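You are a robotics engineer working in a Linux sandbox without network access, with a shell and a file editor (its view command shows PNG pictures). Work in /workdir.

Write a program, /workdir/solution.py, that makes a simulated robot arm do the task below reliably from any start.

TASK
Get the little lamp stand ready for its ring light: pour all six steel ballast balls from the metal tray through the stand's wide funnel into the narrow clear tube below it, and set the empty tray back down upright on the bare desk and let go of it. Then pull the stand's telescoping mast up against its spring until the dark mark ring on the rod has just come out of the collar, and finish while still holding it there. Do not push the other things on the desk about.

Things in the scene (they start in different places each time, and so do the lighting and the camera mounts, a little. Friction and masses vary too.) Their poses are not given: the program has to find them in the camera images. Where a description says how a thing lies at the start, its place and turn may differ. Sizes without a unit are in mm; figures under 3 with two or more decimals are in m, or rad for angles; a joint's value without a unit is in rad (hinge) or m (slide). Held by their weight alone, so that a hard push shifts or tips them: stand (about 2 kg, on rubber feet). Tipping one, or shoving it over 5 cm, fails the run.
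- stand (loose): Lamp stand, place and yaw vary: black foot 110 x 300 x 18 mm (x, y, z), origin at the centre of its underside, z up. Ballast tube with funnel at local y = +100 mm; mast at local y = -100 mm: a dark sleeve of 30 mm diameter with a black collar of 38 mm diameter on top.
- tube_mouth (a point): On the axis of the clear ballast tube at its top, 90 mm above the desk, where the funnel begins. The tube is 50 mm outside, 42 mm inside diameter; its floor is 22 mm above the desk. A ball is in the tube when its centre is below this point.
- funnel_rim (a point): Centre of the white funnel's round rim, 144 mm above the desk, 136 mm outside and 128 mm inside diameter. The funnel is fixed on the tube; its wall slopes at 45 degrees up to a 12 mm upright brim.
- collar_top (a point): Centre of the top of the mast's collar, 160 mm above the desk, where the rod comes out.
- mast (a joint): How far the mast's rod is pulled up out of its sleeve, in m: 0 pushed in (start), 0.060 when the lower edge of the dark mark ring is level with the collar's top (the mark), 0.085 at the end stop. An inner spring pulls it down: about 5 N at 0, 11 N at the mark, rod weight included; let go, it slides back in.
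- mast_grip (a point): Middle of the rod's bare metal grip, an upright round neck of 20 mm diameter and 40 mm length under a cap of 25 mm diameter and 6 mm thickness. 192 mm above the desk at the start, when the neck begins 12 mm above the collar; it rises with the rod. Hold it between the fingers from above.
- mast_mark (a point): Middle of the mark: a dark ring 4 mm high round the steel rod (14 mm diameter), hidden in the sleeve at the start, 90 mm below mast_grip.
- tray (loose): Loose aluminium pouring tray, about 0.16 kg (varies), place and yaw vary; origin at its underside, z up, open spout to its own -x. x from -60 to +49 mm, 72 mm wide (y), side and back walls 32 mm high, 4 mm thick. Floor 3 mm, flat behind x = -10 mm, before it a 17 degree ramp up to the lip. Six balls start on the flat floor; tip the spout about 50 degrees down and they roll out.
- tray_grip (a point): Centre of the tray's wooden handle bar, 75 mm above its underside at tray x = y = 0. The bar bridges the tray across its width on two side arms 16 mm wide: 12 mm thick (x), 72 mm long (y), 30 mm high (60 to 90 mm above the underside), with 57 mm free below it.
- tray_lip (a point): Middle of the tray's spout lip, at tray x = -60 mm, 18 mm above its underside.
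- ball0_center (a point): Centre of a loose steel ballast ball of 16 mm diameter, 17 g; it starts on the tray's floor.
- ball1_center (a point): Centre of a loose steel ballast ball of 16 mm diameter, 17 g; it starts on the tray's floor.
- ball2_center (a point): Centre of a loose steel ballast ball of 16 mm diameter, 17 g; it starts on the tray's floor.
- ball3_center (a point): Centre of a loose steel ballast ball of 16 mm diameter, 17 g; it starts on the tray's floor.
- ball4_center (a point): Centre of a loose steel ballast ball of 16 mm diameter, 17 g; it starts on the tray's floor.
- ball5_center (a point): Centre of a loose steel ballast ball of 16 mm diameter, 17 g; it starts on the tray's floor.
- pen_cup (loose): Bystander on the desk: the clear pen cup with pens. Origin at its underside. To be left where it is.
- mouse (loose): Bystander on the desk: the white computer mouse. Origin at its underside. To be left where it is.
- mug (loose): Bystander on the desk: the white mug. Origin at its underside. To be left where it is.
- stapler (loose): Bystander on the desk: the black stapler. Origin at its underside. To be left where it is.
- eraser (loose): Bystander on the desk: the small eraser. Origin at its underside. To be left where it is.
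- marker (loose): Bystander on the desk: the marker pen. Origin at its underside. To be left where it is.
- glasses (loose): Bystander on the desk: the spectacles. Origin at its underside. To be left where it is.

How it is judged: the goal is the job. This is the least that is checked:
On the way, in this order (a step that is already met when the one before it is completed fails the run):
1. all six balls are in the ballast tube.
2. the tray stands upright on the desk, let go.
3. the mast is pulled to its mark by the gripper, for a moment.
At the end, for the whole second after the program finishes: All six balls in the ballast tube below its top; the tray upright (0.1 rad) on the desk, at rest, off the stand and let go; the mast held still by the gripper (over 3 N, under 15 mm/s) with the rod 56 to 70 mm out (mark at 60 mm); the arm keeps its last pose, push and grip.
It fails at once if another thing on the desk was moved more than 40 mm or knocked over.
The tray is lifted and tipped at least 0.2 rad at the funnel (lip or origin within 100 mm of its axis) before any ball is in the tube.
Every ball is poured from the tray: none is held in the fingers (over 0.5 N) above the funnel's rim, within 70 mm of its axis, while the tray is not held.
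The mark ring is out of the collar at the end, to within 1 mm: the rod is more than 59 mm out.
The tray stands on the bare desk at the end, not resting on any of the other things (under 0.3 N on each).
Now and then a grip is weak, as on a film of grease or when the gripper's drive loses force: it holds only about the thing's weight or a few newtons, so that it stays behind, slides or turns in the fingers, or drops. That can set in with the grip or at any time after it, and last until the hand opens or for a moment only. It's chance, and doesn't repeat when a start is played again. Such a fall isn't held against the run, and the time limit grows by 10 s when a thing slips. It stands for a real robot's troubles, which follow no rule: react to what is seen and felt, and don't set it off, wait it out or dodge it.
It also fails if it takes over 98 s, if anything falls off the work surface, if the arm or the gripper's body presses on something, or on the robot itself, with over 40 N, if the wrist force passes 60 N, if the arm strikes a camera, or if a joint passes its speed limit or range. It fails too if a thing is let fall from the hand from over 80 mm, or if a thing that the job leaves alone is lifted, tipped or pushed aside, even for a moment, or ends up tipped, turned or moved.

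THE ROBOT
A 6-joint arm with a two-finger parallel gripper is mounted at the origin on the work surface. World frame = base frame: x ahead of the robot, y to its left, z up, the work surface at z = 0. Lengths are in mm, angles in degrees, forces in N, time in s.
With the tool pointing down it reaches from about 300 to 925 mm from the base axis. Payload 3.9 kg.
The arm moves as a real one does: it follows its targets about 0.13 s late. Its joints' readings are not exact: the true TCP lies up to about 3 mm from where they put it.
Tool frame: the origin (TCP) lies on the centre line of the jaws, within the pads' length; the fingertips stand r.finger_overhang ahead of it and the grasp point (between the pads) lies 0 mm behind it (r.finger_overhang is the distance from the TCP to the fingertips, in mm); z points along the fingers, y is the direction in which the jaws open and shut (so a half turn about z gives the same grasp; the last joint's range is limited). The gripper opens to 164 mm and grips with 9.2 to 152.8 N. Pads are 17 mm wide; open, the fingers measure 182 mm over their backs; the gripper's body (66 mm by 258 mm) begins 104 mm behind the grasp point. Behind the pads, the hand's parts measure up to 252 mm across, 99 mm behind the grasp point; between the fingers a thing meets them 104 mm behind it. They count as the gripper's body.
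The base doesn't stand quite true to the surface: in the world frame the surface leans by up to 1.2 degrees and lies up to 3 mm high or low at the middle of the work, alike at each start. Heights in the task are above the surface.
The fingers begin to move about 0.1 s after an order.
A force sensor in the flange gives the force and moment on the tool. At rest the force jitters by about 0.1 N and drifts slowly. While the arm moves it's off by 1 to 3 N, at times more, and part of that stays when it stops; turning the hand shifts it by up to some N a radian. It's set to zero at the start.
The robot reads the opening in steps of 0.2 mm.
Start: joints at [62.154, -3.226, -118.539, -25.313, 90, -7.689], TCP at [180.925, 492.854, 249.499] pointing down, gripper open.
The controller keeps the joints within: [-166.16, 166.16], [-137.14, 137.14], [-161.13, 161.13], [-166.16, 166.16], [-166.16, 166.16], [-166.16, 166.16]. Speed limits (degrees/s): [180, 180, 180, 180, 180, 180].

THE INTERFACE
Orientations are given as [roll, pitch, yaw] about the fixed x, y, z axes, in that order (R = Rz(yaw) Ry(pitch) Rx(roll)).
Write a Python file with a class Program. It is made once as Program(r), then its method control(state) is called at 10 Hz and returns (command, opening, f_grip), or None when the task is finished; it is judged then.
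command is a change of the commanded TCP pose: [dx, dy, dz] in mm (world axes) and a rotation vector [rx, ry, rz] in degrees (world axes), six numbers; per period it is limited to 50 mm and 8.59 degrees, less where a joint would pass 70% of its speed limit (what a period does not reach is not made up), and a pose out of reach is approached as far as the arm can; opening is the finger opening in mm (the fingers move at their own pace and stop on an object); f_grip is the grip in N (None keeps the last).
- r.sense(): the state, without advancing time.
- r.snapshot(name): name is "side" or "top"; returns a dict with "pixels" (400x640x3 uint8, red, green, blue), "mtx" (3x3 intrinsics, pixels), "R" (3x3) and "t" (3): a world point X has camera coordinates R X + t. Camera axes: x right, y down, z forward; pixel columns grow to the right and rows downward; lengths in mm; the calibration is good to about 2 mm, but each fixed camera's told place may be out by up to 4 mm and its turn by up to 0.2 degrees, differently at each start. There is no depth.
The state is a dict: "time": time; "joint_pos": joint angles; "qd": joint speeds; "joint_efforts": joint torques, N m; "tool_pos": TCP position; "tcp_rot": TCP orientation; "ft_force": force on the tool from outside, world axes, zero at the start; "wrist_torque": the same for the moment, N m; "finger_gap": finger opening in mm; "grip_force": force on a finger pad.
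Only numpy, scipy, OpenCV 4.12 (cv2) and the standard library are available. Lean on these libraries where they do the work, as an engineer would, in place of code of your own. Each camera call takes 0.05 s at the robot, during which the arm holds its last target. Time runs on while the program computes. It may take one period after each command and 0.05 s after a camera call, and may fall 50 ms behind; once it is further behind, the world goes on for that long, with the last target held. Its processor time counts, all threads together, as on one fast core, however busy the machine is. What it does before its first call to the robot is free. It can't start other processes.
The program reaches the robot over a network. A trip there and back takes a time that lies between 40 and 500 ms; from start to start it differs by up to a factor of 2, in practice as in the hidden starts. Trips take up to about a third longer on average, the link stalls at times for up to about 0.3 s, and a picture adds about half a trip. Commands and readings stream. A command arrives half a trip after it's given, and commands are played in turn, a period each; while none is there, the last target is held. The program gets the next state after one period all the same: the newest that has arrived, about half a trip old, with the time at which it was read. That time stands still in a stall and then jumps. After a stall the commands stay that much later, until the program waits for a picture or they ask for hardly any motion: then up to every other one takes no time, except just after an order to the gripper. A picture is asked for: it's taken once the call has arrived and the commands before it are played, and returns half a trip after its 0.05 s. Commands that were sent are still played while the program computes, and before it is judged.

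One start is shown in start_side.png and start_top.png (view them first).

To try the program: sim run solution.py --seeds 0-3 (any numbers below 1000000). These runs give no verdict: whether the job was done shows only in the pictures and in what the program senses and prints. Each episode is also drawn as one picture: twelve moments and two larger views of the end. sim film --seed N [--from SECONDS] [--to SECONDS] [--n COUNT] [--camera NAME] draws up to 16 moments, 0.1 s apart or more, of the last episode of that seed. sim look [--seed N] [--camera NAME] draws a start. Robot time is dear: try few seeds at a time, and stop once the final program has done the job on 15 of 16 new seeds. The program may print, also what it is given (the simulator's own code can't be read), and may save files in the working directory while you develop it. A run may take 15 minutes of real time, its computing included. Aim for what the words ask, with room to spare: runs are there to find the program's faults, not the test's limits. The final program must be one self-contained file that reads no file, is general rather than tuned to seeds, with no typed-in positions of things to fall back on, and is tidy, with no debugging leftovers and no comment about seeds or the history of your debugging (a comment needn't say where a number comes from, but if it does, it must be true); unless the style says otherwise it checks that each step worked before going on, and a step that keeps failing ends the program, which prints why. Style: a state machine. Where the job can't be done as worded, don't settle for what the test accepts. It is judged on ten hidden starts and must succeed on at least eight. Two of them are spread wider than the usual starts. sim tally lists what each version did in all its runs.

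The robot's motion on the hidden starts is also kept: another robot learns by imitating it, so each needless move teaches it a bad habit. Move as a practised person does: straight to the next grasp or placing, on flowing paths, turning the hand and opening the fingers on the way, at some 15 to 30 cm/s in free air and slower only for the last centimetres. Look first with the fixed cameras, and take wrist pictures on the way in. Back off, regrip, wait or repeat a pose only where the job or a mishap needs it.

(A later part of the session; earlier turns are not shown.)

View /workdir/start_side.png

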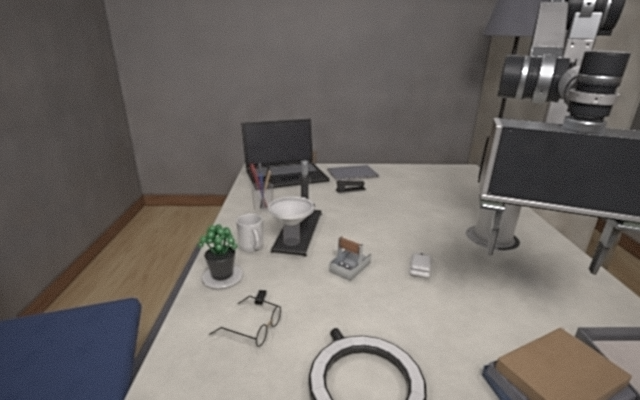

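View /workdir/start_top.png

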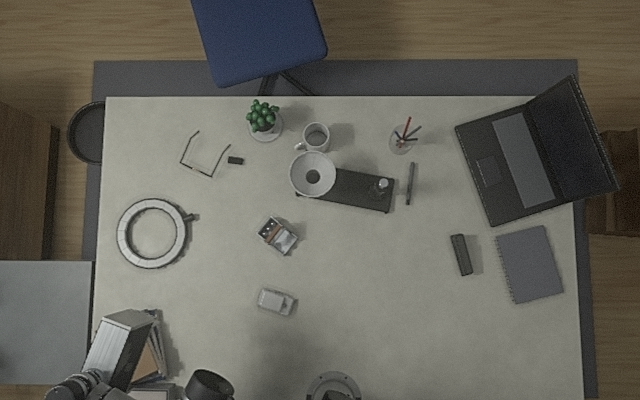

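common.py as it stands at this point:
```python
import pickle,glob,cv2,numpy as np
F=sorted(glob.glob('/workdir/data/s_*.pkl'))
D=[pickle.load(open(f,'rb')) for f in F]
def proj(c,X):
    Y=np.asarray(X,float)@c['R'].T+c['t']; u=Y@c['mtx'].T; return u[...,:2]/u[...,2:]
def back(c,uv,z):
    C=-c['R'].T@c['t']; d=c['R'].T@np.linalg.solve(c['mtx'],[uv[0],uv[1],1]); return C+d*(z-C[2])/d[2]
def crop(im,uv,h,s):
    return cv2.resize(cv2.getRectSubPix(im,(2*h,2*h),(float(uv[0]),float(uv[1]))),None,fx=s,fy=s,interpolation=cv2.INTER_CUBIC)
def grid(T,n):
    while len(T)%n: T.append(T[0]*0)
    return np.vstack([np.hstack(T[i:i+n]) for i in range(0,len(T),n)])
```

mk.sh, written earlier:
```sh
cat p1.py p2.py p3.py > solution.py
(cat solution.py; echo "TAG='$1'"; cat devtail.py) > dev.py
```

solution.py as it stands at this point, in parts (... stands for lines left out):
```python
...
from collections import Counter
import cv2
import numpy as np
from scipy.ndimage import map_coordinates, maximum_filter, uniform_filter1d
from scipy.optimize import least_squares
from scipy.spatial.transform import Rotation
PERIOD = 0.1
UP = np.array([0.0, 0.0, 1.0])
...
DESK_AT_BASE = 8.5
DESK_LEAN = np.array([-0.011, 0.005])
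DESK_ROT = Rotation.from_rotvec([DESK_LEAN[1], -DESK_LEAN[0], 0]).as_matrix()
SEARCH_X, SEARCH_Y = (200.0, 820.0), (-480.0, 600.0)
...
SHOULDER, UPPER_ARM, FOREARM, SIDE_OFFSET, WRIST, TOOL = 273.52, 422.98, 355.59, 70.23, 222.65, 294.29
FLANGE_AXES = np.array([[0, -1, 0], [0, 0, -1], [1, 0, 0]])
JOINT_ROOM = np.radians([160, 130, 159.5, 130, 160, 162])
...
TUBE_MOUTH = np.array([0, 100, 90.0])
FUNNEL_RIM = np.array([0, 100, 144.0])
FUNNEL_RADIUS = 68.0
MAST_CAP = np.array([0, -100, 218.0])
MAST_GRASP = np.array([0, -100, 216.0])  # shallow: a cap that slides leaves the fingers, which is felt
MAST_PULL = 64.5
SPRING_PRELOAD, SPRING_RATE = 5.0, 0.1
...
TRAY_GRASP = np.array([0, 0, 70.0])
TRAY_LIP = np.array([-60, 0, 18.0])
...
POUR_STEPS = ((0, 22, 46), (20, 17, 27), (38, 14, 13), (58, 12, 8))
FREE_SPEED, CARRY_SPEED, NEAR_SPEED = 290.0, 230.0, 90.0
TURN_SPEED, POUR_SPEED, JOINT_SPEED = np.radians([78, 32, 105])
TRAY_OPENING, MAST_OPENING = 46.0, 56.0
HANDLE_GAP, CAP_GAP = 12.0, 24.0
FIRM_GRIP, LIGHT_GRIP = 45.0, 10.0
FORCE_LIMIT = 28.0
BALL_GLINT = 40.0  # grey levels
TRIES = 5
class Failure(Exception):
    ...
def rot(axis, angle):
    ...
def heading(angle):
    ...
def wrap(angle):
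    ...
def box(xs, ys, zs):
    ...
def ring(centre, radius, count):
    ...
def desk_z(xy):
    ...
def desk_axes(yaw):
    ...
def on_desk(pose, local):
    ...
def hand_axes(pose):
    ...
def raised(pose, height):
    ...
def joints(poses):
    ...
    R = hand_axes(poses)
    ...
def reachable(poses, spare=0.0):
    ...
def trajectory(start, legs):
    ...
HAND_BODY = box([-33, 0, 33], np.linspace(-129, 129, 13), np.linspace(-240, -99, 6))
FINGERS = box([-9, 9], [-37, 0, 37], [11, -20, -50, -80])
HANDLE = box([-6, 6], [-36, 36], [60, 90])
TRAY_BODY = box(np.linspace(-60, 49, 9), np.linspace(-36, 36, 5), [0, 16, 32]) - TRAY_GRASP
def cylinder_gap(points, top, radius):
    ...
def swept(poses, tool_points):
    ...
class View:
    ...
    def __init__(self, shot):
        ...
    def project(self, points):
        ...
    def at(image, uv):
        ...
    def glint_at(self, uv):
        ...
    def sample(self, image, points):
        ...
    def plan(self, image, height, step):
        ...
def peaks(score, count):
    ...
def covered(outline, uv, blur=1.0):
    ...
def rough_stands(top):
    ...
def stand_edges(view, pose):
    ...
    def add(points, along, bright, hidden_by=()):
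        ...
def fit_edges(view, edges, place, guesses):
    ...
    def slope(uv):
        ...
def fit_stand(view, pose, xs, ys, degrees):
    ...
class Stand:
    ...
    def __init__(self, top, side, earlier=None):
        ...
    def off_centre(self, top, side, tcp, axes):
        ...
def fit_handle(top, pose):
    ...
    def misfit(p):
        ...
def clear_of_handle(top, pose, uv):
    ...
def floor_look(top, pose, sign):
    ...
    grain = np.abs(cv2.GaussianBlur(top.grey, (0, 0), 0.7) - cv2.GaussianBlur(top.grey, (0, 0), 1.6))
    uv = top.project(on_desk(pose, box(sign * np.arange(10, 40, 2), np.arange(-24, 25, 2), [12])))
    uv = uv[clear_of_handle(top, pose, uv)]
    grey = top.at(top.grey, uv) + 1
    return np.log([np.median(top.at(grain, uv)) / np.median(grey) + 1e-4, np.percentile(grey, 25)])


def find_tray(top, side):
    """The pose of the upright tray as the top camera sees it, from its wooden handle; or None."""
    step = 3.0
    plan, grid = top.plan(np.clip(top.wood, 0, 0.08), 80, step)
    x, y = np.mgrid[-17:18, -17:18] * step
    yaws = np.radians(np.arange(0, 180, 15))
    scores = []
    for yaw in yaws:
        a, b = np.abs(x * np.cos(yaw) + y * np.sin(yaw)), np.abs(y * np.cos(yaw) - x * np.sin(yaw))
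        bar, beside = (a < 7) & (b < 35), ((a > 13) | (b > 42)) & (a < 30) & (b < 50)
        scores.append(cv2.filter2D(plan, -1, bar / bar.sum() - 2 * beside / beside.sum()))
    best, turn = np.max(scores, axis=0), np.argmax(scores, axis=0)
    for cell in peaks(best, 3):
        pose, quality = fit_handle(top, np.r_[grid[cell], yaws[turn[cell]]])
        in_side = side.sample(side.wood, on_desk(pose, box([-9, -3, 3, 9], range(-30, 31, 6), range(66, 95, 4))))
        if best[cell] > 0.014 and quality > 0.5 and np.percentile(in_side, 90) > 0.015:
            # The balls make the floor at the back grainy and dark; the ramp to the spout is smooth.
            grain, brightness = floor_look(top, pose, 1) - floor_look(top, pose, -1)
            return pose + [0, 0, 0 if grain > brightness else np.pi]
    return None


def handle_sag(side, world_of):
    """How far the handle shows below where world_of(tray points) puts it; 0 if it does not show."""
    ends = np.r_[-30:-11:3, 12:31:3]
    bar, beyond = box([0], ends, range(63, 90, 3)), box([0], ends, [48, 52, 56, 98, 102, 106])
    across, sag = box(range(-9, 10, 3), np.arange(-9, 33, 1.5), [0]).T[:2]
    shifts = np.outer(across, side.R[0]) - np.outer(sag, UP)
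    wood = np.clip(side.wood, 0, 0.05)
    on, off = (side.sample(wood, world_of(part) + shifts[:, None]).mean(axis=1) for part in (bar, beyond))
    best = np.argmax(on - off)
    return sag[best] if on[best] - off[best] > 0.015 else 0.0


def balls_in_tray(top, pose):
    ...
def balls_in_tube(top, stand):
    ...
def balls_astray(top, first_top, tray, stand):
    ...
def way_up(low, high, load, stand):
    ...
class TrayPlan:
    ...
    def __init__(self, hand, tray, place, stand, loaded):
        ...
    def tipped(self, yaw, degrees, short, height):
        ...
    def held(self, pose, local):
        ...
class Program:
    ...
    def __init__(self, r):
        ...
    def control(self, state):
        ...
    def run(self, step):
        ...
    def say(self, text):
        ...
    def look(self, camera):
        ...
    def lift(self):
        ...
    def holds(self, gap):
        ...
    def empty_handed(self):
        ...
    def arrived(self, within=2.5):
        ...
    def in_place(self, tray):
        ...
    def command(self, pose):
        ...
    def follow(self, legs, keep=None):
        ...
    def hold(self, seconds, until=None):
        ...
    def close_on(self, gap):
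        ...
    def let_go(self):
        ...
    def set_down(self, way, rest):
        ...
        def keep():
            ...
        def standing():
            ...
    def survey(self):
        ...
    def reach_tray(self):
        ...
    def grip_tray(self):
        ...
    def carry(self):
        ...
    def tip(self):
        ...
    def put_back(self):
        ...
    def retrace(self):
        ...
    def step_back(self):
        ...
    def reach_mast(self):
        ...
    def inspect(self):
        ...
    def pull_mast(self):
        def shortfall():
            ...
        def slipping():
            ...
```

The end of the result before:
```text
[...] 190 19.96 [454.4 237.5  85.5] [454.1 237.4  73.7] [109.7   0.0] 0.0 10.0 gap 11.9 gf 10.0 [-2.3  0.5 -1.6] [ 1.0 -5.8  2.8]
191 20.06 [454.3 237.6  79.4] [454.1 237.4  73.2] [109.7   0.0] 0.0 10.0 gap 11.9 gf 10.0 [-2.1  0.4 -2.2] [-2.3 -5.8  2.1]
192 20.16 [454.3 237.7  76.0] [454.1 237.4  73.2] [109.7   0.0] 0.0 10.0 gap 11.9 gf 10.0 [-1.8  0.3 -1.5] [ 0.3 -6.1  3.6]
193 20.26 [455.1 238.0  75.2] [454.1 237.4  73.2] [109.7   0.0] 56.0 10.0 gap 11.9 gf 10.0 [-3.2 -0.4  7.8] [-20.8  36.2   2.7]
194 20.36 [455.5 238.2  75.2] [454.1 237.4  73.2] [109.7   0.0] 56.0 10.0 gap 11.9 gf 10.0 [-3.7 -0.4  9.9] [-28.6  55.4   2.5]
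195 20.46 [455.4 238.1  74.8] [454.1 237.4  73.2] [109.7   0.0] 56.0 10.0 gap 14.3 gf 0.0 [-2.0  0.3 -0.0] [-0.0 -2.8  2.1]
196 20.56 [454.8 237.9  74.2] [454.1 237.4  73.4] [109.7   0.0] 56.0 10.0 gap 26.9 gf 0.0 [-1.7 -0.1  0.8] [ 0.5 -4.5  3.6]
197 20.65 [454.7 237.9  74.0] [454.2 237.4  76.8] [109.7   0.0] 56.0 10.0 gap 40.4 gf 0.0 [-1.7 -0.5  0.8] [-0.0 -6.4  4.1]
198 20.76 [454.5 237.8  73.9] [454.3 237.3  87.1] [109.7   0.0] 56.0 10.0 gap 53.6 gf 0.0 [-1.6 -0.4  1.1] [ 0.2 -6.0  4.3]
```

```bash
cd /workdir; cat > t10.py <<'E'
from common import *
import solution as so
from solution import *
src=open('solution.py').read(); a=src.index('def find_tray'); b=src.index('def handle_sag')
f=src[a:b].replace("        if best[cell] > 0.014","        OUT.append((round(pose[1])<100 or pose[0]>700,best[cell]*100,quality,np.percentile(in_side,90)*100))\n        if 0 and best[cell] > 0.014")
OUT=[];exec(f)
for d in D: find_tray(View(d['top'][0]),View(d['side'][0]))
P=pickle.load(open('logs/c_21645.pkl','rb'))['pics']
for k in(5,7,9): find_tray(View(P[k][3]),View(P[k+1][3]))
O=np.array(OUT,float);np.set_printoptions(precision=2,suppress=True)
print(O[:96:3].min(0)); R=np.delete(O,np.arange(0,96,3),0); print(R[(R[:,1]>1.1)&(R[:,2]>.4)])
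E
python3 t10.py; cat solution.py
```

```text
[0.   2.3  0.68 4.37]
[[ 1.    1.6   0.79  3.18]
 [ 1.    1.19  0.6   0.51]
 [ 1.    1.31  0.66  0.69]
 [ 1.    1.43  0.65 -0.35]
 [ 1.    1.65  0.72  1.52]
 [ 1.    1.16  0.63  0.19]
 [ 1.    1.2   0.7  -0.19]
 [ 1.    1.36  0.72  0.53]
 [ 1.    1.48  0.74 -1.09]
 [ 1.    1.31  0.74 -0.13]
 [ 1.    1.36  0.67 -1.68]
 [ 1.    1.19  0.63 -0.42]
 [ 1.    1.76  0.73  1.48]
 [ 1.    1.66  0.72  1.36]
 [ 1.    1.66  0.73  1.59]]
"""Pour the ballast balls into the lamp stand, put the tray back and pull the mast to its mark.

Lengths are in mm, angles in rad, forces in N. A thing's pose on the desk is (x, y, yaw).
A hand pose is (x, y, z, yaw, tilt): the tool points down, turned by yaw and then leant by tilt
about its own x axis, which is the axis of the tray's handle while the tray is held.
"""
from collections import Counter

import cv2
import numpy as np
from scipy.ndimage import map_coordinates, maximum_filter, uniform_filter1d
from scipy.optimize import least_squares
from scipy.spatial.transform import Rotation

PERIOD = 0.1
UP = np.array([0.0, 0.0, 1.0])

# The desk's plane in the base frame, measured by touching it with the fingertips.
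DESK_AT_BASE = 8.5
DESK_LEAN = np.array([-0.011, 0.005])
DESK_ROT = Rotation.from_rotvec([DESK_LEAN[1], -DESK_LEAN[0], 0]).as_matrix()
SEARCH_X, SEARCH_Y = (200.0, 820.0), (-480.0, 600.0)

# The arm's links, fitted to its joint and TCP readings.
SHOULDER, UPPER_ARM, FOREARM, SIDE_OFFSET, WRIST, TOOL = 273.52, 422.98, 355.59, 70.23, 222.65, 294.29
FLANGE_AXES = np.array([[0, -1, 0], [0, 0, -1], [1, 0, 0]])
JOINT_ROOM = np.radians([160, 130, 159.5, 130, 160, 162])

# The stand, in its own frame.
TUBE_MOUTH = np.array([0, 100, 90.0])
FUNNEL_RIM = np.array([0, 100, 144.0])
FUNNEL_RADIUS = 68.0
MAST_CAP = np.array([0, -100, 218.0])
MAST_GRASP = np.array([0, -100, 216.0])  # shallow: a cap that slides leaves the fingers, which is felt
MAST_PULL = 64.5
SPRING_PRELOAD, SPRING_RATE = 5.0, 0.1

# The tray, in its own frame.
TRAY_GRASP = np.array([0, 0, 70.0])
TRAY_LIP = np.array([-60, 0, 18.0])

# Pouring: the tilt, and the lip's distance short of the funnel's axis and height over its rim.
POUR_STEPS = ((0, 22, 46), (20, 17, 27), (38, 14, 13), (58, 12, 8))

FREE_SPEED, CARRY_SPEED, NEAR_SPEED = 290.0, 230.0, 90.0
TURN_SPEED, POUR_SPEED, JOINT_SPEED = np.radians([78, 32, 105])
TRAY_OPENING, MAST_OPENING = 46.0, 56.0
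HANDLE_GAP, CAP_GAP = 12.0, 24.0
FIRM_GRIP, LIGHT_GRIP = 45.0, 10.0
FORCE_LIMIT = 28.0
BALL_GLINT = 40.0  # grey levels
TRIES = 5


class Failure(Exception):
    """A step that cannot be done; ends the program."""


# ---------------------------------------------------------------- geometry

def rot(axis, angle):
    return Rotation.from_euler(axis, angle).as_matrix()


def heading(angle):
    return np.array([np.cos(angle), np.sin(angle), 0.0])


def wrap(angle):
    return (angle + np.pi) % (2 * np.pi) - np.pi


def box(xs, ys, zs):
    return np.array([[x, y, z] for x in xs for y in ys for z in zs], float)


def ring(centre, radius, count):
    a = np.arange(count) * 2 * np.pi / count
    return np.asarray(centre, float) + radius * np.c_[np.cos(a), np.sin(a), 0 * a]


def desk_z(xy):
    return DESK_AT_BASE + np.asarray(xy)[..., :2] @ DESK_LEAN


def desk_axes(yaw):
    return DESK_ROT @ np.c_[heading(yaw), heading(yaw + np.pi / 2), UP]


def on_desk(pose, local):
    """World coordinates of points of a thing that stands on the desk."""
    return np.r_[pose[:2], desk_z(pose[:2])] + np.asarray(local, float) @ desk_axes(pose[2]).T


def hand_axes(pose):
    return DESK_ROT @ rot("xz", np.asarray(pose)[..., [4, 3]] + [np.pi, 0])


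def raised(pose, height):
    return pose + np.r_[DESK_ROT[:, 2] * height, 0, 0]


def joints(poses):
    """Joint angles for hand poses, elbow up; NaN out of reach. The last joint is not wrapped."""
    poses = np.atleast_2d(poses)
    R = hand_axes(poses)
    w = poses[:, :3] - TOOL * R[:, :, 2]
    with np.errstate(invalid="ignore"):
        out = np.sqrt(w[:, 0] ** 2 + w[:, 1] ** 2 - SIDE_OFFSET ** 2)
        q1 = np.arctan2(w[:, 1], w[:, 0]) - np.arctan2(SIDE_OFFSET, out)
        local = rot("z", -np.nan_to_num(q1)) @ R
        q5 = np.arccos(-local[:, 1, 2])
        pitch = np.arctan2(-local[:, 2, 2], local[:, 0, 2])
        a, b = out - WRIST * np.sin(pitch), w[:, 2] - SHOULDER - WRIST * np.cos(pitch)
        bend = np.arccos((a * a + b * b - UPPER_ARM ** 2 - FOREARM ** 2) / (2 * UPPER_ARM * FOREARM))
    q2 = np.arctan2(a, b) - np.arctan2(FOREARM * np.sin(bend), UPPER_ARM + FOREARM * np.cos(bend))
    spin = FLANGE_AXES.T @ rot("yz", np.c_[-pitch, -q5]) @ local
    level = q1 - poses[:, 3]
    q6 = level + wrap(np.arctan2(spin[:, 1, 0], spin[:, 0, 0]) - level)
    return np.c_[q1, q2, -bend, pitch - q2 - bend, q5, q6]


def reachable(poses, spare=0.0):
    return bool(np.all(np.abs(joints(poses)) < JOINT_ROOM - spare))


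def trajectory(start, legs):
    """Poses, one per period, through legs of (pose, speed[, turning speed]), corners rounded."""
    poses, times = [np.asarray(start, float)], [0.0]
    for pose, speed, *turning in legs:
        part = np.linspace(poses[-1], pose, 9)
        step = part[1] - part[0]
        least = max(np.linalg.norm(step[:3]) / speed, np.hypot(*step[3:]) / (turning or [TURN_SPEED])[0], 1e-4)
        for_joints = np.abs(np.diff(joints(part), axis=0)).max(axis=1) / JOINT_SPEED
        times += list(times[-1] + np.cumsum(np.fmax(for_joints, least)))
        poses += list(part[1:])
    fine = 10
    t = np.arange(-30, np.ceil(times[-1] / PERIOD) * fine + 31) * PERIOD / fine
    path = np.column_stack([np.interp(t, times, column) for column in np.transpose(poses)])
    for window in (35, 19):
        path = uniform_filter1d(path, window, axis=0, mode="nearest")
    path = path[::fine]
    return path[1:][np.abs(np.diff(path, axis=0)) @ [1, 1, 1, 200, 200] > 1e-6]


HAND_BODY = box([-33, 0, 33], np.linspace(-129, 129, 13), np.linspace(-240, -99, 6))
FINGERS = box([-9, 9], [-37, 0, 37], [11, -20, -50, -80])
HANDLE = box([-6, 6], [-36, 36], [60, 90])
TRAY_BODY = box(np.linspace(-60, 49, 9), np.linspace(-36, 36, 5), [0, 16, 32]) - TRAY_GRASP


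def cylinder_gap(points, top, radius):
    """Least distance of some points from an upright cylinder."""
    beside = np.linalg.norm(points[..., :2] - top[:2], axis=-1) - radius
    above = points[..., 2] - top[2]
    outside = np.hypot(np.maximum(beside, 0), np.maximum(above, 0))
    return (outside + np.minimum(np.maximum(beside, above), 0)).min()


def swept(poses, tool_points):
    poses = np.atleast_2d(poses)
    return poses[:, None, :3] + tool_points @ hand_axes(poses).transpose(0, 2, 1)


# ---------------------------------------------------------------- vision

class View:
    """One calibrated picture."""

    def __init__(self, shot):
        self.K, self.R, self.t = (np.asarray(shot[key], float) for key in ("mtx", "R", "t"))
        self.eye = -self.R.T @ self.t
        rgb = shot["pixels"].astype(np.float32)
        self.grey = rgb.mean(axis=2)
        on_top = box(range(300, 800, 20), range(-300, 500, 20), [0])
        desk = np.array([np.median(self.sample(channel, on_top)) for channel in cv2.split(rgb)])
        red, green, blue = cv2.split(cv2.GaussianBlur(rgb, (0, 0), 0.6) * np.float32(desk.mean() / desk))
        self.warmth = np.where(rgb.max(axis=2) < 235, red - blue, 0)
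        self.wood = np.minimum(red - green, 2.5 * (green - blue)) / (red + green + blue + 60)
        # A steel ball shows as a point that is brighter than a ring of pixels round it.
        distance = np.hypot(*np.mgrid[-3:4, -3:4])
        self.glint = self.grey - cv2.dilate(self.grey, np.uint8((distance > 2.1) & (distance < 2.9)))

    def project(self, points):
        p = (np.asarray(points) @ self.R.T + self.t) @ self.K.T
        return p[..., :2] / p[..., 2:]

    @staticmethod
    def at(image, uv):
        return map_coordinates(image, [uv[..., 1], uv[..., 0]], order=1, mode="nearest")

    def glint_at(self, uv):
        return self.at(self.glint, np.round(uv))

    def sample(self, image, points):
        return self.at(image, self.project(points))

    def plan(self, image, height, step):
        """The image redrawn on a level grid above the desk, and that grid's x and y."""
        xy = np.dstack(np.meshgrid(np.arange(*SEARCH_X, step), np.arange(*SEARCH_Y, step), indexing="ij"))
        uv = self.project(np.dstack([xy, height + desk_z(xy)]))
        return cv2.remap(image, uv.astype(np.float32), None, cv2.INTER_LINEAR), xy


def peaks(score, count):
    i, j = np.nonzero(score == maximum_filter(score, 17))
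    best = np.argsort(-score[i, j])[:count]
    return list(zip(i[best], j[best]))


def covered(outline, uv, blur=1.0):
    """Soft mask, at the image points uv, of the convex hull of an outline."""
    hull = outline[cv2.convexHull(outline.astype(np.float32), returnPoints=False)[:, 0]]
    edge = np.roll(hull, -1, axis=0) - hull
    normal = np.c_[edge[:, 1], -edge[:, 0]] / np.linalg.norm(edge, axis=1)[:, None]
    return 0.5 - 0.5 * np.tanh((uv @ normal.T - (hull * normal).sum(axis=1)).max(axis=-1) / blur)


def rough_stands(top):
    """Likely poses: a dark throat in a bright funnel, with the black foot running out from under it."""
    step = 3.0
    log = np.log(top.grey + 10)
    plan, grid = top.plan(log, TUBE_MOUTH[2], step)
    r = np.hypot(*np.mgrid[-17:18, -17:18]) * step
    hole, wall = r < 17, (r > 26) & (r < 48)
    score = cv2.filter2D(plan, -1, wall / wall.sum() - hole / hole.sum())
    across, along = np.linspace(-45, 45, 5), np.linspace(-240, -90, 9)
    foot = box(across, along, [18])
    around = np.vstack([box([-68, 68], along, [10]), box(across, [-265], [10])])
    walls = np.vstack([ring([0, 0, 102], 33, 16), ring([0, 0, 120], 52, 16)])
    yaws = np.radians(np.arange(-180, 180, 3))
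    turned = rot("z", yaws).transpose(0, 2, 1)
    found = []
    for cell in peaks(score, 6):
        axis = np.r_[grid[cell], 0]
        funnel = (np.percentile(top.sample(log, on_desk(axis, walls)), 15)
                  - np.median(top.sample(log, on_desk(axis, ring([0, 0, 90], 11, 8)))))
        contrast = (top.sample(log, on_desk(axis, around @ turned)).mean(axis=1)
                    - top.sample(log, on_desk(axis, foot @ turned)).mean(axis=1))
        yaw = yaws[contrast.argmax()]
        origin = grid[cell] - TUBE_MOUTH[1] * heading(yaw + np.pi / 2)[:2]
        found.append((min(funnel, contrast.max()) + contrast.max(), np.r_[origin, yaw]))
    return [pose for _, pose in sorted(found, key=lambda item: -item[0])[:3]]


def stand_edges(view, pose):
    """Visible edge points of the stand, their directions, and directions to their bright side."""
    eye = (view.eye - on_desk(pose, [0, 0, 0])) @ desk_axes(pose[2])
    funnel = np.vstack([ring(FUNNEL_RIM, 77, 16), ring(TUBE_MOUTH, 32, 8)])
    tube = np.vstack([ring([0, 100, 18], 32, 8), ring(TUBE_MOUTH, 32, 8)])
    mast = np.vstack([ring([0, -100, 18], 27, 8), ring(MAST_CAP, 27, 8)])
    edges = []

    def add(points, along, bright, hidden_by=()):
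        uv = view.project(on_desk(pose, points))
        seen = np.ones(len(points), bool)
        for part in hidden_by:
            seen &= covered(view.project(on_desk(pose, part)), uv) < 0.3
        edges.append(np.stack(np.broadcast_arrays(points, along, bright))[:, seen])

    for out, half, span in zip(ring([0, 0, 0], 1, 4), (55, 150, 55, 150), (135, 42, 135, 42)):
        along = np.cross(UP, out)
        middle = out * (half - 1.2) + UP * (4 if eye @ out > half else 13)  # the foot's edges are rounded
        add(middle + np.outer(np.arange(-span, span + 1, 6), along), along, out, (funnel, tube, mast))
    if eye[2] > np.linalg.norm(eye[:2]):
        out = ring([0, 0, 0], 1, 24)
        add(TUBE_MOUTH + 21 * out, np.cross(UP, out), out)
        add(MAST_CAP + 12.5 * out, np.cross(UP, out), -out)
    else:
        across = np.cross(UP, eye - MAST_CAP)
        for out in np.outer([1, -1], across / np.linalg.norm(across)):
            add(box([0], [-100], range(40, 140, 3)) + 14 * out, UP, out, (funnel,))
    return np.concatenate(edges, axis=1)


def fit_edges(view, edges, place, guesses):
    """Fit the parameters with which place() puts model edges onto the picture's dark-to-bright edges.

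    Starts from the best of the guesses; returns the parameters and the share of edge points that agree.
    """
    points, along, bright = edges
    uv, ahead, aside = (view.project(place(np.mean(guesses, axis=0), points + d)) for d in (0, along, bright))
    normal = (ahead - uv)[:, ::-1] * [1, -1]
    normal *= (np.sign(((aside - uv) * normal).sum(axis=1)) / np.linalg.norm(normal, axis=1))[:, None]

    def slope(uv):
        return view.at(view.grey, uv + 0.75 * normal) - view.at(view.grey, uv - 0.75 * normal)

    tried = np.array([view.project(place(guess, points)) for guess in guesses])
    best = guesses[np.argmax(np.tanh(slope(tried) / 50).sum(axis=1))]
    offsets = np.arange(-2, 2.01, 0.25)
    for _ in range(2):
        uv = view.project(place(best, points))
        rise = slope(uv + offsets[:, None, None] * normal)
        weight = np.maximum(rise - 0.7 * rise.max(axis=0), 1e-9)
        found = uv + normal * (offsets @ weight / weight.sum(axis=0))[:, None]
        sharp = rise.max(axis=0) > 10
        fit = least_squares(lambda p: ((view.project(place(p, points)) - found) * normal).sum(axis=1) * sharp,
                            best, bounds=(best - 8, best + 8), loss="soft_l1", f_scale=0.5)
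        best = fit.x
    return best, np.mean(sharp & (np.abs(fit.fun) < 0.8))


def fit_stand(view, pose, xs, ys, degrees):
    """Refine the stand's pose, searching the given offsets; its yaw is kept if there are none for it."""
    unit = np.array([1, 1, np.radians(1) if degrees else 0])
    offset, agreement = fit_edges(view, stand_edges(view, pose), lambda d, p: on_desk(pose + d * unit, p),
                                  box(xs, ys, degrees or [0]))
    return pose + offset * unit, agreement


class Stand:
    """The stand as both cameras see it; found is False if the top camera does not."""

    def __init__(self, top, side, earlier=None):
        fits = [fit_stand(top, rough, range(-9, 10, 3), range(-9, 10, 3), range(-4, 5, 2))
                for rough in ([earlier.from_top] if earlier else rough_stands(top))]
        self.from_top, agreement = max(fits, key=lambda fit: fit[1])
        self.found = agreement > 0.6
        self.from_side, agreement = fit_stand(side, self.from_top, range(-12, 13, 2), range(-20, 21, 4), ())
        if agreement < 0.35:
            self.from_side = None
        # Both cameras are a little off; across its line of sight the side one is as good as the top one.
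        self.shift = np.zeros(3) if self.from_side is None else (self.from_side - self.from_top) * [0.5, 0.15, 0]
        self.pose = self.from_top + self.shift
        self.rim, self.cap = on_desk(self.pose, FUNNEL_RIM), on_desk(self.pose, MAST_CAP)

    def off_centre(self, top, side, tcp, axes):
< truncated lines 345-451 >
...]] if climb < 30 else []
    for upright, share in ((75, 0.5), (85, 0.3), (110, 0.15), (160, 0), (200, 0)):
        crest = low + aside + share * (high - low)
        crest[2] = low[2] + max(climb, upright)
        routes.append([raised(low, upright) + aside, crest, high])
    for route in routes:
        path = trajectory(low, [(pose, FREE_SPEED) for pose in route])
        moving = swept(path, np.vstack([HAND_BODY, load]))
        if (reachable(path) and cylinder_gap(moving, stand.cap, 19) > 20
                and cylinder_gap(moving, stand.rim, FUNNEL_RADIUS) > min(14, room - 1)):
            return route
    return None


class TrayPlan:
    """How the tray is grasped, which way it is tipped if it holds balls, and the ways there and back."""

    def __init__(self, hand, tray, place, stand, loaded):
        self.stand = stand
        outward = np.arctan2(stand.rim[1], stand.rim[0])
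        turns = np.radians(np.arange(-220, 221, 10)) if loaded else np.zeros(1)
        # The hand leans the way the spout points: only as a last resort out towards the desk's far edge.
        costs = np.abs(turns) + 10 * (np.cos(tray[2] + np.pi + turns - outward) > 0.3)
        options = []
        for half_turns in range(-4, 4):
            grasp = np.r_[on_desk(tray, TRAY_GRASP), tray[2] + np.pi / 2 + half_turns * np.pi, 0]
            rest = np.r_[on_desk(place, TRAY_GRASP), grasp[3] + wrap(2 * (place[2] - tray[2])) / 2, 0]
            if reachable([grasp, rest]):
                options += [(cost + 0.5 * abs(grasp[3] - hand[3]), grasp, rest, turn)
                            for cost, turn in zip(costs, turns)]
        for _, self.grasp, self.rest, turn in sorted(options, key=lambda option: option[0]):
            self.to_tool = hand_axes(self.grasp).T @ desk_axes(tray[2])
            load = TRAY_BODY @ self.to_tool.T
            if loaded:
                self.tips = np.array([self.tipped(self.grasp[3] + turn, *step) for step in POUR_STEPS])
            else:
                self.tips = raised(self.rest, 100)[None]
            moving = swept(self.tips, np.vstack([HAND_BODY, load]))
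            if reachable(self.tips, 0.1 if loaded else 0) and cylinder_gap(moving, stand.cap, 19) > 30:
                self.approach = way_up(self.grasp, hand, FINGERS, stand)
                self.there, self.back = (way_up(low, self.tips[0], load, stand) for low in (self.grasp, self.rest))
                if self.approach and self.there and self.back:
                    return
        raise Failure("there is no safe way to handle the tray")

    def tipped(self, yaw, degrees, short, height):
        lean = np.sign(-self.to_tool[1, 0])
        lip = self.stand.rim - short * heading(yaw - lean * np.pi / 2) + height * UP
        pose = np.r_[0, 0, 0, yaw, lean * np.radians(degrees)]
        return np.r_[lip - self.held(pose, TRAY_LIP[None])[0], pose[3:]]

    def held(self, pose, local):
        """World coordinates of points of the tray in a hand at that pose."""
        return swept(pose, (local - TRAY_GRASP) @ self.to_tool.T)[0]


# ---------------------------------------------------------------- the state machine

class Program:
    """Each state is a generator: it yields one command per period and returns the next state.

    survey > reach_tray > grip_tray > carry > tip > put_back > reach_mast > inspect > pull_mast
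    A lost tray leads to step_back and a new survey; a weak or sliding grip is taken again.
    """

    def __init__(self, r):
        self.robot = r
        self.state = r.sense()
        self.axes = Rotation.from_euler("xyz", self.state["tcp_rot"], degrees=True).as_matrix()
        self.pose = np.r_[self.state["tool_pos"], np.radians(self.state["tcp_rot"][2]), 0]
        self.lookout = self.pose.copy()
        self.opening, self.grip = self.state["finger_gap"], FIRM_GRIP
        self.unloaded = 0.0
        self.stand = self.tray = self.place = self.plan = self.mast = None
        self.first_top = self.side_eye = None
        self.loaded = True
        self.trail = []
        self.machine = self.run(self.survey)

    def control(self, state):
        self.state = state
        return next(self.machine, None)

    def run(self, step):
        tries = Counter()
        try:
            while step is not None:
                tries[step.__name__] += 1
                if tries[step.__name__] > TRIES:
                    raise Failure(f"the step {step.__name__} keeps failing")
                self.say(step.__name__)
                step = yield from step()
            self.say("done: balls poured, tray put back, mast held at its mark")
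        except Failure as reason:
            self.say(f"stopped: {reason}")

    def say(self, text):
        print(f"{self.state['time']:5.1f} s  {text}")

    # ---- sensing

    def look(self, camera):
        view = View(self.robot.snapshot(camera))
        self.state = self.robot.sense()
        return view

    def lift(self):
        """Upward force on the hand since it last began to close; valid with the tool pointing down."""
        return self.state["ft_force"][2] - self.unloaded

    def holds(self, gap):
        return abs(self.state["finger_gap"] - gap) < 3.5 and self.state["grip_force"] > 0.4 * self.grip

    def empty_handed(self):
        return self.state["finger_gap"] < HANDLE_GAP - 3.5

    def arrived(self, within=2.5):
        return np.linalg.norm(self.state["tool_pos"] - self.pose[:3]) < within

    def in_place(self, tray):
        return np.linalg.norm(tray[:2] - self.place[:2]) < 18 and abs(np.sin(tray[2] - self.place[2])) < 0.25

    # ---- moving

    def command(self, pose):
        axes = hand_axes(pose)
        turn = Rotation.from_matrix(axes @ self.axes.T).as_rotvec(degrees=True)
        move = np.r_[pose[:3] - self.pose[:3], turn]
        self.pose, self.axes = np.array(pose), axes
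        self.trail.append(self.pose)
        return move, self.opening, self.grip

    def follow(self, legs, keep=None):
        """Move through the legs; stops and returns False if keep() ceases to be true."""
        path = trajectory(self.pose, legs)
        if not reachable(np.vstack([self.pose, path])):
            raise Failure("a move leaves the arm's reach")
        for pose in path:
            if keep and not keep():
                return False
            if abs(self.state["ft_force"][2]) > FORCE_LIMIT:
                raise Failure("the hand has run into something")
            yield self.command(pose)
        return True

    def hold(self, seconds, until=None):
        """Keep the pose for some seconds; returns True as soon as until() is true."""
        for _ in range(round(seconds / PERIOD)):
            if until and until():
                return True
            yield self.command(self.pose)
        return False

    def close_on(self, gap):
        """Shut the fingers; True if they stop at that gap and grip."""
        self.opening, self.grip = 0.0, FIRM_GRIP
        free, stopped = [self.state["ft_force"][2]], []
        while len(stopped) < 8 and len(free) < 30 and not self.holds(gap):
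            yield self.command(self.pose)
            (free if self.state["finger_gap"] > gap + 8 else stopped).append(self.state["ft_force"][2])
        self.unloaded = np.median(free[-3:])
        return self.holds(gap)

    def let_go(self):
        self.opening = MAST_OPENING
        clear = min(self.state["finger_gap"] + 8, self.opening - 2)
        if not (yield from self.hold(3.0, lambda: self.state["finger_gap"] > clear)):
            raise Failure("the fingers do not open")

    def set_down(self, way, rest):
        """Take the tray along the way, stand it on the desk by feel and let go; False if it is lost."""
        def keep():
            low = self.pose[2] < rest[2] + 60
            if low:
                self.grip = LIGHT_GRIP  # the stiff arm then slides the handle rather than presses on it
            return not self.empty_handed() and not (low and self.lift() > 7)

        def standing():
            return self.lift() > 2 or self.empty_handed()

        legs = [(pose, FREE_SPEED) for pose in way]
        legs += [(raised(rest, height), speed) for height, speed in ((22, 200), (3, NEAR_SPEED), (-1.5, 30))
                 if way or rest[2] + height < self.pose[2]]
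        if not (yield from self.follow(legs, keep)):
            yield from self.hold(0.3, self.empty_handed)
        yield from self.hold(1.0, standing)
        while not standing():
            if self.pose[2] < rest[2] - 22:
                raise Failure("the tray does not meet the desk")
            yield self.command(raised(self.pose, -1))
        if self.empty_handed():
            return False
        yield from self.let_go()
        return True

    # ---- states

    def survey(self):
        top, side = self.look("top"), self.look("side")
        stand, tray = Stand(top, side, self.stand), find_tray(top, side)
        if not stand.found or tray is None:
            self.say("no upright tray is to be seen" if stand.found else "the stand is not to be seen")
            self.stand = None
            yield self.command(self.pose)
            return self.survey
        self.stand, self.tray, self.side_eye = stand, tray + stand.shift, side.eye
        if self.place is None:
            self.place, self.first_top = self.tray, top
        else:
            self.loaded = balls_in_tray(top, tray)
            if balls_astray(top, self.first_top, tray, stand) or not (self.loaded or balls_in_tube(top, stand)):
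                raise Failure("balls have been spilt")
        return self.reach_tray if self.loaded or not self.in_place(self.tray) else self.reach_mast

    def reach_tray(self):
        self.plan = plan = TrayPlan(self.pose, self.tray, self.place, self.stand, self.loaded)
        self.opening = TRAY_OPENING
        yield from self.follow([(pose, FREE_SPEED) for pose in plan.approach[-2::-1]]
                               + [(raised(plan.grasp, 25), 200), (plan.grasp, NEAR_SPEED)])
        return self.grip_tray

    def grip_tray(self):
        if (yield from self.close_on(HANDLE_GAP)):
            return self.carry
        if abs(self.state["finger_gap"] - HANDLE_GAP) > 3.5:
            return self.step_back
        yield from self.let_go()
        return self.grip_tray

    def carry(self):
        self.trail = []
        legs = [(raised(self.plan.grasp, 15), NEAR_SPEED)] + [(pose, CARRY_SPEED) for pose in self.plan.there]
        if not (yield from self.follow(legs, lambda: self.holds(HANDLE_GAP))):
            return self.retrace
        return self.tip if self.loaded else self.put_back

    def tip(self):
        plan = self.plan
        sag = handle_sag(self.look("side"), lambda local: plan.held(self.pose, local))
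        if sag > 6:  # more than the camera's error: the tray has slid, so the hand keeps that much further off
            plan.tips[:, :3] -= (sag - 6) * hand_axes(plan.tips)[:, :, 2]
        legs = [(pose, CARRY_SPEED, speed * POUR_SPEED) for pose, speed in zip(plan.tips[1:], (1.5, 1, 1))]
        if not (yield from self.follow(legs, lambda: self.holds(HANDLE_GAP))):
            return self.retrace
        yield from self.hold(0.5, self.empty_handed)
        return self.put_back

    def put_back(self):
        plan = self.plan
        if (yield from self.set_down([*plan.tips[-2::-1], *plan.back[-2::-1]], plan.rest)):
            return self.reach_mast
        return self.step_back

    def retrace(self):
        """The grip is failing: take the tray back the way it came and grip it afresh."""
        grasp = self.plan.grasp
        way = [pose for pose in self.trail[::-2] if pose[2] > grasp[2] + 22]
        if self.empty_handed() or not (yield from self.set_down(way, grasp)):
            return self.step_back
        yield from self.follow([(grasp, NEAR_SPEED)])
        return self.grip_tray

    def step_back(self):
        """Take the hand out of the cameras' way."""
        yield from self.let_go()
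        clear = raised(self.pose, 60)
        lookout = self.lookout.copy()
        lookout[3] += np.clip(self.pose[3] - lookout[3], -2.2, 2.2)
        crest = clear + 0.3 * (lookout - clear)
        crest[2] = max(clear[2], lookout[2])
        yield from self.follow([(pose, FREE_SPEED) for pose in (clear, crest, lookout)])
        yield from self.hold(2.0, self.arrived)
        return self.survey

    def reach_mast(self):
        # The jaws open across the side camera's line of sight, so that it can centre them.
        grasp = on_desk(self.stand.pose, MAST_GRASP)
        sight = grasp - self.side_eye
        yaws = np.arctan2(sight[1], sight[0]) + np.pi * np.arange(-2, 4)
        for yaw in sorted(yaws, key=lambda yaw: abs(yaw - self.pose[3])):
            self.mast = np.r_[grasp, yaw, 0]
            route = reachable(self.mast) and way_up(self.pose, raised(self.mast, 42), FINGERS, self.stand)
            if route:
                yield from self.follow([(pose, FREE_SPEED) for pose in route] + [(self.mast, NEAR_SPEED)])
                yield from self.hold(2.0, self.arrived)
                return self.inspect
        raise Failure("there is no safe way to the mast")

    def inspect(self):
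        """Check the pour and the tray now that the hand is off them, and centre the hand on the mast."""
        top = self.look("top")
        tray, quality = fit_handle(top, self.place - self.stand.shift)
        if (quality < 0.45 or not self.in_place(tray + self.stand.shift)
                or balls_in_tray(top, tray) or not balls_in_tube(top, self.stand)):
            return self.step_back
        side = self.look("side")
        self.mast[:3] += self.stand.off_centre(top, side, self.state["tool_pos"], self.axes)
        for pose in np.linspace(self.pose, self.mast, 4)[1:]:
            yield self.command(pose)
        return self.pull_mast

    def pull_mast(self):
        def shortfall():
            out = self.state["tool_pos"][2] - self.mast[2]
            return SPRING_PRELOAD + SPRING_RATE * out + self.lift() if out > 8 else 0.0

        def slipping():
            return not self.holds(CAP_GAP) or shortfall() > 3

        if (yield from self.close_on(CAP_GAP)):
            if (yield from self.follow([(raised(self.mast, MAST_PULL), 70)], lambda: not slipping())):
                yield from self.hold(2.0, lambda: slipping() or self.arrived(1.5))
                if not (yield from self.hold(0.3, slipping)) and self.arrived() and shortfall() < 2:
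                    return None
        elif abs(self.state["finger_gap"] - CAP_GAP) > 3.5:
            return self.step_back
        self.say("the grip on the mast is failing")
        if not self.empty_handed():
            yield from self.follow([(raised(self.mast, min(15, self.pose[2] - self.mast[2])), NEAR_SPEED)])
        yield from self.let_go()
        yield from self.hold(2.0, lambda: self.state["finger_gap"] > MAST_OPENING - 15)
        yield from self.follow([(self.mast, NEAR_SPEED)])
        return self.pull_mast
```

```bash
cd /workdir; python3 - <<'E'
s=open('p2.py').read()
s=s.replace('''def find_tray(top, side):
    """The pose of the upright tray as the top camera sees it, from its wooden handle; or None."""''','''def find_tray(top, side, ignore=None):
    """The upright tray's pose by the top camera, from its wooden handle, unless ignore(pose); or None."""''')
s=s.replace('''        if best[cell] > 0.014 and quality > 0.5 and np.percentile(in_side, 90) > 0.015:
''','''        wooden = best[cell] > 0.012 and quality > 0.45 and np.percentile(in_side, 90) > 0.015
        if wooden and not (ignore and ignore(pose)):
''')
open('p2.py','w').write(s)
s=open('p3.py').read()
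s=s.replace("find_tray(top, side)\n","find_tray(top, side, self.bystander)\n")
s=s.replace('''    # ---- moving
''','''    def bystander(self, pose):
        """Whether there was wood, such as a pencil, at this other spot from the start."""
        if self.place is None or np.linalg.norm(pose[:2] - self.place[:2]) < 90:
            return False
        middle = on_desk(pose, box([0], range(-24, 25, 6), [80]))
        return np.median(self.first_top.sample(self.first_top.wood, middle)) > 0.012

    # ---- moving
''')
open('p3.py','w').write(s)
s=open('p1.py').read()
s=s.replace("# Pouring: the tilt, and","# Pouring: the tilt in degrees, and")
open('p1.py','w').write(s)
E
sh mk.sh e; python3 - <<'E'
from common import *
from solution import *
P=pickle.load(open('logs/c_21645.pkl','rb'))['pics'];V=[View(p[3]) for p in P]
class X: pass
x=X();x.first_top=V[0];x.place=find_tray(V[0],V[1])
print([find_tray(V[k],V[k+1],lambda p:Program.bystander(x,p)) for k in (2,5,7,9)])
E
sim run solution.py --seeds 100-107 | grep -v -E "s  (survey|reach_tray|grip_tray|carry|tip|put_back|reach_mast|inspect|pull_mast)$|printed" > r1.txt; cat r1.txt
```

```text
[array([550.99436946, 230.94774136,   3.79994266]), None, None, None]
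seed 100: ran (19.66 s, 0.14 s of it while the program computed)
  peaks (forces smoothed over 0.04 s; joint_speed as a share of its limit): {'wrist_N': 12.59, 'joint_speed': 0.58}
     18.2 s  done: balls poured, tray put back, mast held at its mark
seed 101: ran (20.46 s, 0.17 s of it while the program computed)
  peaks (forces smoothed over 0.04 s; joint_speed as a share of its limit): {'wrist_N': 12.04, 'joint_speed': 0.47}
     19.1 s  done: balls poured, tray put back, mast held at its mark
seed 102: ran (18.85 s, 0.13 s of it while the program computed)
  peaks (forces smoothed over 0.04 s; joint_speed as a share of its limit): {'wrist_N': 12.22, 'joint_speed': 0.45}
     17.5 s  done: balls poured, tray put back, mast held at its mark
seed 103: ran (19.83 s, 0.12 s of it while the program computed)
  peaks (forces smoothed over 0.04 s; joint_speed as a share of its limit): {'wrist_N': 12.5, 'joint_speed': 0.44}
     18.1 s  done: balls poured, tray put back, mast held at its mark
seed 104: ran (22.93 s, 0.22 s of it while the program computed)
  peaks (forces smoothed over 0.04 s; joint_speed as a share of its limit): {'wrist_N': 22.23, 'joint_speed': 0.44}
      4.0 s  retrace
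     21.5 s  done: balls poured, tray put back, mast held at its mark
seed 105: ran (21.06 s, 0.17 s of it while the program computed)
  peaks (forces smoothed over 0.04 s; joint_speed as a share of its limit): {'wrist_N': 12.27, 'joint_speed': 0.46}
     19.6 s  done: balls poured, tray put back, mast held at its mark
seed 106: ran (19.37 s, 0.1 s of it while the program computed)
  peaks (forces smoothed over 0.04 s; joint_speed as a share of its limit): {'wrist_N': 12.27, 'joint_speed': 0.45}
     18.0 s  done: balls poured, tray put back, mast held at its mark
seed 107: ran (19.02 s, 0.19 s of it while the program computed)
  peaks (forces smoothed over 0.04 s; joint_speed as a share of its limit): {'wrist_N': 11.94, 'joint_speed': 0.54}
     17.7 s  done: balls poured, tray put back, mast held at its mark
seed 100 drawn, picture: /workdir/pics/film_59_100.png
seed 101 drawn, picture: /workdir/pics/film_59_101.png
seed 102 drawn, picture: /workdir/pics/film_59_102.png
seed 103 drawn, picture: /workdir/pics/film_59_103.png
seed 104 drawn, picture: /workdir/pics/film_59_104.png
seed 105 drawn, picture: /workdir/pics/film_59_105.png
seed 106 drawn, picture: /workdir/pics/film_59_106.png
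seed 107 drawn, picture: /workdir/pics/film_59_107.png
8 run
```

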